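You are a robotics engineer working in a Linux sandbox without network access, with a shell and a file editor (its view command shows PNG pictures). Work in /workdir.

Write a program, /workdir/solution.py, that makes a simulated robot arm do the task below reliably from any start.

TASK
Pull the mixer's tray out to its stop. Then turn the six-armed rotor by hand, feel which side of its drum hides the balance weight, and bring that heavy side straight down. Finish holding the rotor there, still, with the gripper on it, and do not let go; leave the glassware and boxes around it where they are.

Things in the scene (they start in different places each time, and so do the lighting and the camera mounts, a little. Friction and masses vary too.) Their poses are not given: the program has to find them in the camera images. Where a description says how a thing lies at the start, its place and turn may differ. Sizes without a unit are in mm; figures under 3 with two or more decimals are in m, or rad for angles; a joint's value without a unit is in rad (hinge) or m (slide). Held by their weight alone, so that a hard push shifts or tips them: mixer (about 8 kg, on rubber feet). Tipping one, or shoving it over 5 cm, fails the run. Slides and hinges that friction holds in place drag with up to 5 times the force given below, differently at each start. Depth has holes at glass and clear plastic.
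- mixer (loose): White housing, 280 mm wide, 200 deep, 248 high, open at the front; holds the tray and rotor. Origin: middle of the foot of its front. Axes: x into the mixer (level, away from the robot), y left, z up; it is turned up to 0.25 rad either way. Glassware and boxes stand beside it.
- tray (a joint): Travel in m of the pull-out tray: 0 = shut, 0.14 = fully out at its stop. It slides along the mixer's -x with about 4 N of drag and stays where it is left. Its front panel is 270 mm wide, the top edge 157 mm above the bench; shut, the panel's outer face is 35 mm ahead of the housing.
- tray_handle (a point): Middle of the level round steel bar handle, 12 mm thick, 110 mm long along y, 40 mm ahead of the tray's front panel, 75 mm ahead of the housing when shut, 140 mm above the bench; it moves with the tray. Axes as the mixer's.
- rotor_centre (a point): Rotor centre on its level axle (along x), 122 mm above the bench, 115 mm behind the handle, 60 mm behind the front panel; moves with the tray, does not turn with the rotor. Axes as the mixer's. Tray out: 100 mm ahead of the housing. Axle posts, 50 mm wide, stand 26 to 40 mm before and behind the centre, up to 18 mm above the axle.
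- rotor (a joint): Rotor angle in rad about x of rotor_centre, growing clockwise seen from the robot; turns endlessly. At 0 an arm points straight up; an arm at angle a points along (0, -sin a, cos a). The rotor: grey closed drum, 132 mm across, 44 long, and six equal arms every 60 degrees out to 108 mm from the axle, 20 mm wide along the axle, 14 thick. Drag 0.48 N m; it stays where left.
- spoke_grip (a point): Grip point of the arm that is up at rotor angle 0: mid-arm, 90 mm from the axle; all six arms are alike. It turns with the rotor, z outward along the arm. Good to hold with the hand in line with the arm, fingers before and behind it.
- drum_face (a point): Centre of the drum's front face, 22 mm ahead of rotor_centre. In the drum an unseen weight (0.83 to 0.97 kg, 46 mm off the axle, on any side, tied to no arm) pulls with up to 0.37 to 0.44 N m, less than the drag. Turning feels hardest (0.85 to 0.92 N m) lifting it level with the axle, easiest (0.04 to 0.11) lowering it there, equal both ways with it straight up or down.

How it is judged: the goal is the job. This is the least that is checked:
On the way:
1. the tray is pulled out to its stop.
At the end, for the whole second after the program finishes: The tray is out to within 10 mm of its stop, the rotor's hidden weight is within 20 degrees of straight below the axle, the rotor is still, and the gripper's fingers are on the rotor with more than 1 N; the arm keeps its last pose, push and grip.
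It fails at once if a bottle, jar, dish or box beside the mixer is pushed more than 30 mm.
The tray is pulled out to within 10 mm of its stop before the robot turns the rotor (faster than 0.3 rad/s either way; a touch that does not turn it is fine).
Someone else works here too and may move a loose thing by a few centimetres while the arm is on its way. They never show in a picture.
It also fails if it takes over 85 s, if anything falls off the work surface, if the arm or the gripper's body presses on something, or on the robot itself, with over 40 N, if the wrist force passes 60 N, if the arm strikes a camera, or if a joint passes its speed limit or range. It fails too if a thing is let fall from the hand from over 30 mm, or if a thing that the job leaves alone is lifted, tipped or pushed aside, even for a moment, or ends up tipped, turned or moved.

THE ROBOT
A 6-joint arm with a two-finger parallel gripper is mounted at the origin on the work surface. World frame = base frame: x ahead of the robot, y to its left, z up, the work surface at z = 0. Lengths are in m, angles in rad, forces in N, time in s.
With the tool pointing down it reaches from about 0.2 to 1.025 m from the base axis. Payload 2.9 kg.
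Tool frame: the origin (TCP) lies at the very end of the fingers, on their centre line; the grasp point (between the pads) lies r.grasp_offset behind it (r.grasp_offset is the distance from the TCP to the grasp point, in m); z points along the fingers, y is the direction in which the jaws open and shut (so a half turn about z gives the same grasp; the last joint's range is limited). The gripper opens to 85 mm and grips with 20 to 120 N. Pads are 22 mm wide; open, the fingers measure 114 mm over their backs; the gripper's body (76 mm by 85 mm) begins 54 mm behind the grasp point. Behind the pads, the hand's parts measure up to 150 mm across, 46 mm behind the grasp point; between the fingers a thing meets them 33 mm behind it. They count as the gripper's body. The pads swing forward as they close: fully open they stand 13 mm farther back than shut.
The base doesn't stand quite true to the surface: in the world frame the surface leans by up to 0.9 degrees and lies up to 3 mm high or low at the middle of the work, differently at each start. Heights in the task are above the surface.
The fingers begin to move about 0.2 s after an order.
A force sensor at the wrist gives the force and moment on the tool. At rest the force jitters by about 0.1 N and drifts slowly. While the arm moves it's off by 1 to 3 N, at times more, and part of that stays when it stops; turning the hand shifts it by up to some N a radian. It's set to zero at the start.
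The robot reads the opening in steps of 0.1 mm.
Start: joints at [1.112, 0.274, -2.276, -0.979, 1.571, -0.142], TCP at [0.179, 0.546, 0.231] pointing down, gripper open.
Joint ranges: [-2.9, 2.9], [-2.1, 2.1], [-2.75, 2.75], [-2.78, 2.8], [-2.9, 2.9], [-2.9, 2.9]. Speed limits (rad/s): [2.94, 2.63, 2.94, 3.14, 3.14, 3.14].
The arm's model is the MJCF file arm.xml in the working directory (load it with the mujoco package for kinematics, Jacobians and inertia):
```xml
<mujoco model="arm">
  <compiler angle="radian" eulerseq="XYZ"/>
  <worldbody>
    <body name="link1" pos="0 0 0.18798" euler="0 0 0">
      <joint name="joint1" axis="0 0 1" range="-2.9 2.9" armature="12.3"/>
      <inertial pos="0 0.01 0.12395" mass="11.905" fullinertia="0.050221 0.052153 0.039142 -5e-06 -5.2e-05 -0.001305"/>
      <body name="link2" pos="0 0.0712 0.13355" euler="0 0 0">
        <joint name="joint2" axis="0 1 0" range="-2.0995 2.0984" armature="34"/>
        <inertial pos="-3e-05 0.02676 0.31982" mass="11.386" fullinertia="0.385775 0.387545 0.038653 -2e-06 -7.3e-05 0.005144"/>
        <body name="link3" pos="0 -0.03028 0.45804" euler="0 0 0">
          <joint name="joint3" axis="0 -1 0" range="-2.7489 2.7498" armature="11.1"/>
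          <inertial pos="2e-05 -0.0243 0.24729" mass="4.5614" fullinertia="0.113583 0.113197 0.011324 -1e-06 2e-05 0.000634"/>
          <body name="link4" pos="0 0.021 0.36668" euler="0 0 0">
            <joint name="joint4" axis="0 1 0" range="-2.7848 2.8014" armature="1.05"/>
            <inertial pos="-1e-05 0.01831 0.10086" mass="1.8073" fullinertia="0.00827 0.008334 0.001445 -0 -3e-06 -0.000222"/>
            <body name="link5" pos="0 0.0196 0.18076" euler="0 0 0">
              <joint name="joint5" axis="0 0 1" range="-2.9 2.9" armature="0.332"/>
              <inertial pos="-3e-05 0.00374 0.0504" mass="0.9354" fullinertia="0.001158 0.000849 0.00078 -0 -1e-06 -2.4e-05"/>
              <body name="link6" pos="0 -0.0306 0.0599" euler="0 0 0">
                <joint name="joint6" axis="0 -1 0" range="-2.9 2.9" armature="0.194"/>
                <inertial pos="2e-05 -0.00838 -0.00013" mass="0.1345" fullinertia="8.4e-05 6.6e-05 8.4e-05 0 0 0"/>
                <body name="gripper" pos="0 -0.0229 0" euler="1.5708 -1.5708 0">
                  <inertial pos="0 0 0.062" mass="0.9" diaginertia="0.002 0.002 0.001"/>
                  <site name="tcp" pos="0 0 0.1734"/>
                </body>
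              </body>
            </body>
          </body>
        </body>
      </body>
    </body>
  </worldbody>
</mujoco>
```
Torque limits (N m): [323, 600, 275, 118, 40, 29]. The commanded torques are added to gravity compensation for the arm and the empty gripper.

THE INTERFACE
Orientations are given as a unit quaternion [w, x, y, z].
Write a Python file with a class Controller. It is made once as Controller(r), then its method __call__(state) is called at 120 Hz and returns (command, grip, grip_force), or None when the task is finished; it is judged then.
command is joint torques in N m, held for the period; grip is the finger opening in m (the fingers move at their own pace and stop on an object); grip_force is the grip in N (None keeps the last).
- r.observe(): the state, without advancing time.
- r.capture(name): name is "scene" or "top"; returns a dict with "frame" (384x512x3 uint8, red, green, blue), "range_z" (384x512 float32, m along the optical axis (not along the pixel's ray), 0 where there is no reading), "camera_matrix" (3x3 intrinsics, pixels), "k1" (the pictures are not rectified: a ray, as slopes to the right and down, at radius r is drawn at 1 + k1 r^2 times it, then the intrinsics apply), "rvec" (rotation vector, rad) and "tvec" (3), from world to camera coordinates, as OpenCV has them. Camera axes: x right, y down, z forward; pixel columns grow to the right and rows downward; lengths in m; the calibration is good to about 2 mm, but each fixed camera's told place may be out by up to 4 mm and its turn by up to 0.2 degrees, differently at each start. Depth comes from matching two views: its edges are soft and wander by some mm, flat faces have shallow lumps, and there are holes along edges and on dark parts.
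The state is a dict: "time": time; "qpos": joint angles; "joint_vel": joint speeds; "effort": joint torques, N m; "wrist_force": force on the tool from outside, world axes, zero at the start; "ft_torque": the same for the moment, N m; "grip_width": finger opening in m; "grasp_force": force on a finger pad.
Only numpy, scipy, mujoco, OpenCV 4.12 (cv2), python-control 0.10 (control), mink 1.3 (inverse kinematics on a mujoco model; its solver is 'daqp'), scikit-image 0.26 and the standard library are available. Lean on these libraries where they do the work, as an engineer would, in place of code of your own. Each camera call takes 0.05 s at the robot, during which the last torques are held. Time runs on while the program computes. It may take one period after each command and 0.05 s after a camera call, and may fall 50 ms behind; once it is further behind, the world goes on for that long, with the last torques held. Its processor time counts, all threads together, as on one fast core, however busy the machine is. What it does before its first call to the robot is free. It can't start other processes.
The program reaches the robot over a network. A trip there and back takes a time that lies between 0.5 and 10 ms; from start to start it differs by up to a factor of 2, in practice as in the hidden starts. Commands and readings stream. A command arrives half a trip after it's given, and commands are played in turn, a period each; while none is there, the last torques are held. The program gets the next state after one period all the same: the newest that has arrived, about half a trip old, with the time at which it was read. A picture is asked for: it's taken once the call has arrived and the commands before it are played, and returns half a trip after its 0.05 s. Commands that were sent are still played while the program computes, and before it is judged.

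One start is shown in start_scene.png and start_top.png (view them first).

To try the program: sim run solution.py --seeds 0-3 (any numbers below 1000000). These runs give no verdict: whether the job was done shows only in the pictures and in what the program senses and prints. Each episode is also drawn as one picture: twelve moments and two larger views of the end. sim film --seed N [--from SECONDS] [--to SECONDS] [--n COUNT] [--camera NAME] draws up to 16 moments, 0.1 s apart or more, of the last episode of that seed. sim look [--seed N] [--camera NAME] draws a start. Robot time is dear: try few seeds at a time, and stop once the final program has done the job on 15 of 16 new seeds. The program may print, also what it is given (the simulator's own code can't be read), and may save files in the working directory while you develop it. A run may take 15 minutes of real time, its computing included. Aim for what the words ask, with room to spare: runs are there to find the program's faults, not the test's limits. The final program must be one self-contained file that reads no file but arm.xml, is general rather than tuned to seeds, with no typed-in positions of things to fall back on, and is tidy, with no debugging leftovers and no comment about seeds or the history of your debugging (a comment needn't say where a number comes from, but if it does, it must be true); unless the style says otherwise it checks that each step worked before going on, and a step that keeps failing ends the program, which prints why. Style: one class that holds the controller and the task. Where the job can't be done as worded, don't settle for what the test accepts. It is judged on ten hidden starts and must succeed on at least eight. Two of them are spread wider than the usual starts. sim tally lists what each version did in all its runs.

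View /workdir/start_scene.png

View /workdir/start_top.png

```bash
cd /workdir; ls -la; cat arm.xml; sim --help; sim run --help; sim look --help; sim film --help; nproc; python -V
```

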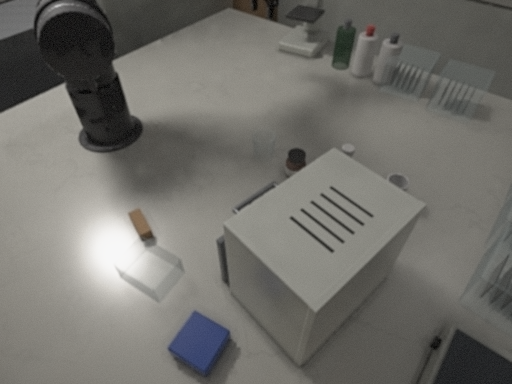

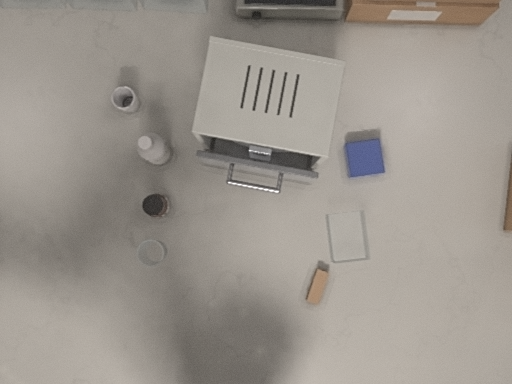

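```text
total 492
drwxr-xr-x  3 agent agent   4096 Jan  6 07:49 .
drwxr-xr-x 23 root  root    4096 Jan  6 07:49 ..
-rw-r--r--  1 agent agent   2091 Jan  1  1970 arm.xml
drwxr-xr-x  2 agent agent   4096 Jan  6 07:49 pics
-rw-r--r--  1 agent agent 247930 Jan  1  1970 start_scene.png
-rw-r--r--  1 agent agent 234802 Jan  1  1970 start_top.png
<mujoco model="arm">
  <compiler angle="radian" eulerseq="XYZ"/>
  <worldbody>
    <body name="link1" pos="0 0 0.18798" euler="0 0 0">
      <joint name="joint1" axis="0 0 1" range="-2.9 2.9" armature="12.3"/>
      <inertial pos="0 0.01 0.12395" mass="11.905" fullinertia="0.050221 0.052153 0.039142 -5e-06 -5.2e-05 -0.001305"/>
      <body name="link2" pos="0 0.0712 0.13355" euler="0 0 0">
        <joint name="joint2" axis="0 1 0" range="-2.0995 2.0984" armature="34"/>
        <inertial pos="-3e-05 0.02676 0.31982" mass="11.386" fullinertia="0.385775 0.387545 0.038653 -2e-06 -7.3e-05 0.005144"/>
        <body name="link3" pos="0 -0.03028 0.45804" euler="0 0 0">
          <joint name="joint3" axis="0 -1 0" range="-2.7489 2.7498" armature="11.1"/>
          <inertial pos="2e-05 -0.0243 0.24729" mass="4.5614" fullinertia="0.113583 0.113197 0.011324 -1e-06 2e-05 0.000634"/>
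          <body name="link4" pos="0 0.021 0.36668" euler="0 0 0">
            <joint name="joint4" axis="0 1 0" range="-2.7848 2.8014" armature="1.05"/>
            <inertial pos="-1e-05 0.01831 0.10086" mass="1.8073" fullinertia="0.00827 0.008334 0.001445 -0 -3e-06 -0.000222"/>
            <body name="link5" pos="0 0.0196 0.18076" euler="0 0 0">
              <joint name="joint5" axis="0 0 1" range="-2.9 2.9" armature="0.332"/>
              <inertial pos="-3e-05 0.00374 0.0504" mass="0.9354" fullinertia="0.001158 0.000849 0.00078 -0 -1e-06 -2.4e-05"/>
              <body name="link6" pos="0 -0.0306 0.0599" euler="0 0 0">
                <joint name="joint6" axis="0 -1 0" range="-2.9 2.9" armature="0.194"/>
                <inertial pos="2e-05 -0.00838 -0.00013" mass="0.1345" fullinertia="8.4e-05 6.6e-05 8.4e-05 0 0 0"/>
                <body name="gripper" pos="0 -0.0229 0" euler="1.5708 -1.5708 0">
                  <inertial pos="0 0 0.062" mass="0.9" diaginertia="0.002 0.002 0.001"/>
                  <site name="tcp" pos="0 0 0.1734"/>
                </body>
              </body>
            </body>
          </body>
        </body>
      </body>
    </body>
  </worldbody>
</mujoco>usage: sim [-h] {run,look,film,tally} ...

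positional arguments:
  {run,look,film,tally}

options:
  -h, --help            show this help message and exit
usage: sim run [-h] [--seeds SEEDS] [--film] program

positional arguments:
  program

options:
  -h, --help     show this help message and exit
  --seeds SEEDS
  --film
usage: sim look [-h] [--seed SEED] [--camera CAMERA]

options:
  -h, --help       show this help message and exit
  --seed SEED
  --camera CAMERA
usage: sim film [-h] [--seed SEED] [--from START] [--to STOP] [--n N]
                [--camera CAMERA]

options:
  -h, --help       show this help message and exit
  --seed SEED
  --from START
  --to STOP
  --n N
  --camera CAMERA
4
Python 3.13.15
```

```bash
cd /workdir; mkdir -p data; cat > grab.py <<'E'
import numpy as np, pickle, time, os
class Controller:
    def __init__(s,r):
        s.r=r
        d={n:[r.capture(n) for _ in range(2)] for n in('top','scene')}
        st=r.observe(); print(st, r.grasp_offset, [a for a in dir(r) if a[0]!='_'])
        k=len(os.listdir('data'))
        pickle.dump(d,open(f'data/g{time.time_ns()}.pkl','wb'))
        for n in d: print(n,{k:v for k,v in d[n][0].items() if k not in('frame','range_z')})
    def __call__(s,st): return None
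E
sim run grab.py --seeds 0-3; ls data pics; sim look --seed 1
```

```text
seed 0: ran (1.65 s, 0.15 s of it while the program computed)
  peaks (forces smoothed over 0.04 s; joint_speed as a share of its limit): {'wrist_N': 0.04, 'joint_speed': 0.0}
  printed:
    {'time': 0.35, 'qpos': array([ 1.11170398,  0.27429972, -2.2762012 , -0.97846897,  1.57079036,
           -0.14229755]), 'joint_vel': array([ 0.00071789, -0.00023884, -0.00050312, -0.00026276,  0.0013905 ,
           -0.0017435 ]), 'effort': array([-4.77372642e-02, -4.02647962e+01,  1.99178666e+01, -6.34531840e+00,
            1.74341976e-03, -7.02800779e-03]), 'wrist_force': array([0.03004811, 0.09874902, 0.04496648]), 'ft_torque': array([-0.00652337, -0.00334732, -0.00298898]), 'grasp_force': 0.0, 'grip_width': 0.085426} 0.0187 ['PlanningError', 'capture', 'grasp_offset', 'observe']
    top {'camera_matrix': array([[523.59265232,   0.        , 262.93802293],
           [  0.        , 523.59265232, 182.67327312],
           [  0.        ,   0.        ,   1.        ]]), 'k1': -0.0017354874909539738, 'rvec': array([ 2.1765971 , -2.19000819,  0.06940801]), 'tvec': array([-0.05217467,  0.6244381 ,  1.2419235 ])}
    scene {'camera_matrix': array([[354.83184494,   0.        , 254.40310581],
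           [  0.        , 354.83184494, 189.1790693 ],
           [  0.        ,   0.        ,   1.        ]]), 'k1': -0.0211909642585623, 'rvec': array([ 2.30137917,  0.91036458, -0.32050776]), 'tvec': array([-0.41339607, -0.25572517,  1.13108216])}
seed 1: ran (1.66 s, 0.16 s of it while the program computed)
  peaks (forces smoothed over 0.04 s; joint_speed as a share of its limit): {'wrist_N': 0.03, 'joint_speed': 0.0}
  printed:
    {'time': 0.3583, 'qpos': array([ 1.11171164,  0.27428892, -2.27618276, -0.97847168,  1.57079803,
           -0.14230608]), 'joint_vel': array([-0.00074571,  0.00052693, -0.00036711, -0.00065703, -0.00160866,
            0.00099266]), 'effort': array([-5.32295917e-01, -3.95960615e+01,  2.02196979e+01, -6.35393220e+00,
           -1.43533166e-02,  1.71678009e-02]), 'wrist_force': array([0.14897169, 0.06148227, 0.01244891]), 'ft_torque': array([ 0.00177834, -0.01027389,  0.00240232]), 'grasp_force': 0.0, 'grip_width': 0.085426} 0.0187 ['PlanningError', 'capture', 'grasp_offset', 'observe']
    top {'camera_matrix': array([[523.59265232,   0.        , 262.93802293],
           [  0.        , 523.59265232, 182.67327312],
           [  0.        ,   0.        ,   1.        ]]), 'k1': -0.0017354874909539738, 'rvec': array([ 2.16550785, -2.20973341,  0.07412575]), 'tvec': array([-0.03074327,  0.62403567,  1.26386514])}
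    scene {'camera_matrix': array([[354.83184494,   0.        , 254.40310581],
           [  0.        , 354.83184494, 189.1790693 ],
           [  0.        ,   0.        ,   1.        ]]), 'k1': -0.0211909642585623, 'rvec': array([ 2.26389418,  0.84674507, -0.33925204]), 'tvec': array([-0.43433904, -0.21661723,  1.12077979])}
seed 2: ran (1.59 s, 0.08 s of it while the program computed)
  peaks (forces smoothed over 0.04 s; joint_speed as a share of its limit): {'wrist_N': 0.03, 'joint_speed': 0.0}
  printed:
    {'time': 0.2917, 'qpos': array([ 1.11169438,  0.27430774, -2.2762043 , -0.97848042,  1.57079034,
           -0.14231316]), 'joint_vel': array([-6.08045342e-04,  3.64240382e-05, -1.04272777e-03,  4.95344118e-04,
           -4.75941683e-04, -1.32363034e-04]), 'effort': array([ 6.30975648e-02, -4.04197985e+01,  1.98656930e+01, -6.33748207e+00,
           -7.60946140e-03,  1.48817123e-02]), 'wrist_force': array([0.06566013, 0.0960677 , 0.05291399]), 'ft_torque': array([-0.0005207 , -0.00903771, -0.00578865]), 'grasp_force': 0.0, 'grip_width': 0.085426} 0.0187 ['PlanningError', 'capture', 'grasp_offset', 'observe']
    top {'camera_matrix': array([[523.59265232,   0.        , 262.93802293],
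           [  0.        , 523.59265232, 182.67327312],
           [  0.        ,   0.        ,   1.        ]]), 'k1': -0.0017354874909539738, 'rvec': array([ 2.20656049, -2.1726604 ,  0.10071007]), 'tvec': array([-0.06682653,  0.62480291,  1.25938264])}
    scene {'camera_matrix': array([[354.83184494,   0.        , 254.40310581],
           [  0.        , 354.83184494, 189.1790693 ],
           [  0.        ,   0.        ,   1.        ]]), 'k1': -0.0211909642585623, 'rvec': array([ 2.30134338,  0.92731558, -0.34274016]), 'tvec': array([-0.40309502, -0.27759528,  1.13389955])}
seed 3: ran (1.62 s, 0.12 s of it while the program computed)
  peaks (forces smoothed over 0.04 s; joint_speed as a share of its limit): {'wrist_N': 0.02, 'joint_speed': 0.0}
  printed:
    {'time': 0.3167, 'qpos': array([ 1.11168542,  0.27430518, -2.2761772 , -0.97847005,  1.57080459,
           -0.14229262]), 'joint_vel': array([ 6.32538575e-05,  3.72980208e-04, -6.32854560e-04,  9.91989349e-05,
           -8.17419556e-05,  7.53547743e-04]), 'effort': array([ 6.11321776e-01, -4.04178703e+01,  1.98549072e+01, -6.34882207e+00,
            7.32299573e-03, -3.10714757e-03]), 'wrist_force': array([-0.15014082,  0.0353616 ,  0.03285595]), 'ft_torque': array([-0.0042044 ,  0.00031985,  0.00627509]), 'grasp_force': 0.0, 'grip_width': 0.085426} 0.0187 ['PlanningError', 'capture', 'grasp_offset', 'observe']
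    top {'camera_matrix': array([[523.59265232,   0.        , 262.93802293],
           [  0.        , 523.59265232, 182.67327312],
           [  0.        ,   0.        ,   1.        ]]), 'k1': -0.0017354874909539738, 'rvec': array([ 2.20900995, -2.15856   ,  0.04899617]), 'tvec': array([-0.04112732,  0.60044008,  1.26994756])}
    scene {'camera_matrix': array([[354.83184494,   0.        , 254.40310581],
           [  0.        , 354.83184494, 189.1790693 ],
           [  0.        ,   0.        ,   1.        ]]), 'k1': -0.0211909642585623, 'rvec': array([ 2.30072909,  0.92046802, -0.31828175]), 'tvec': array([-0.40938889, -0.27759905,  1.13078674])}
4 run
data:
g1799221899102842457.pkl
g1799221899190464478.pkl
g1799221899276083872.pkl
g1799221899322175020.pkl

pics:
picture: /workdir/pics/look_1.png
```

```bash
cd /workdir; cat > viz.py <<'E'
import numpy as np, pickle, glob, cv2
def cloud(c):
    K=c['camera_matrix'];z=c['range_z'];v,u=np.mgrid[:384,:512]
    p=cv2.undistortPoints(np.stack([u,v],-1).reshape(-1,1,2).astype(float),K,np.array([c['k1'],0,0,0])).reshape(384,512,2)
    R=cv2.Rodrigues(c['rvec'])[0]
    P=np.dstack([p*z[...,None],z]); W=(P-c['tvec'])@R
    W[z==0]=np.nan
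    return W
if __name__=='__main__':
  rows=[]
  for f in sorted(glob.glob('data/g*.pkl')):
    d=pickle.load(open(f,'rb'));row=[]
    for n in('top','scene'):
        c=d[n][0];W=cloud(c)
        print(n,-cv2.Rodrigues(c['rvec'])[0].T@c['tvec'])
        h=cv2.applyColorMap(np.clip(np.nan_to_num(W[...,2])/0.3*255,0,255).astype('u1'),cv2.COLORMAP_TURBO);h[c['range_z']==0]=0
        row+=[c['frame'][...,::-1],h]
    rows.append(np.hstack(row))
  cv2.imwrite('pics/a.png',np.vstack(rows))
E
python viz.py
```

View /workdir/pics/a.png

View /workdir/pics/look_1.png

```text
top [ 0.53734496 -0.04147438  1.30278971]
scene [ 0.93653437 -0.40907442  0.66879165]
top [ 0.52467683 -0.04718979  1.3028714 ]
scene [ 0.93440977 -0.40198784  0.69901596]
top [ 0.53652649 -0.06306577  1.28186627]
scene [ 0.92647131 -0.39355639  0.70880379]
top [ 0.52739479 -0.03821161  1.30433266]
scene [ 0.94439346 -0.39031581  0.69357587]
```

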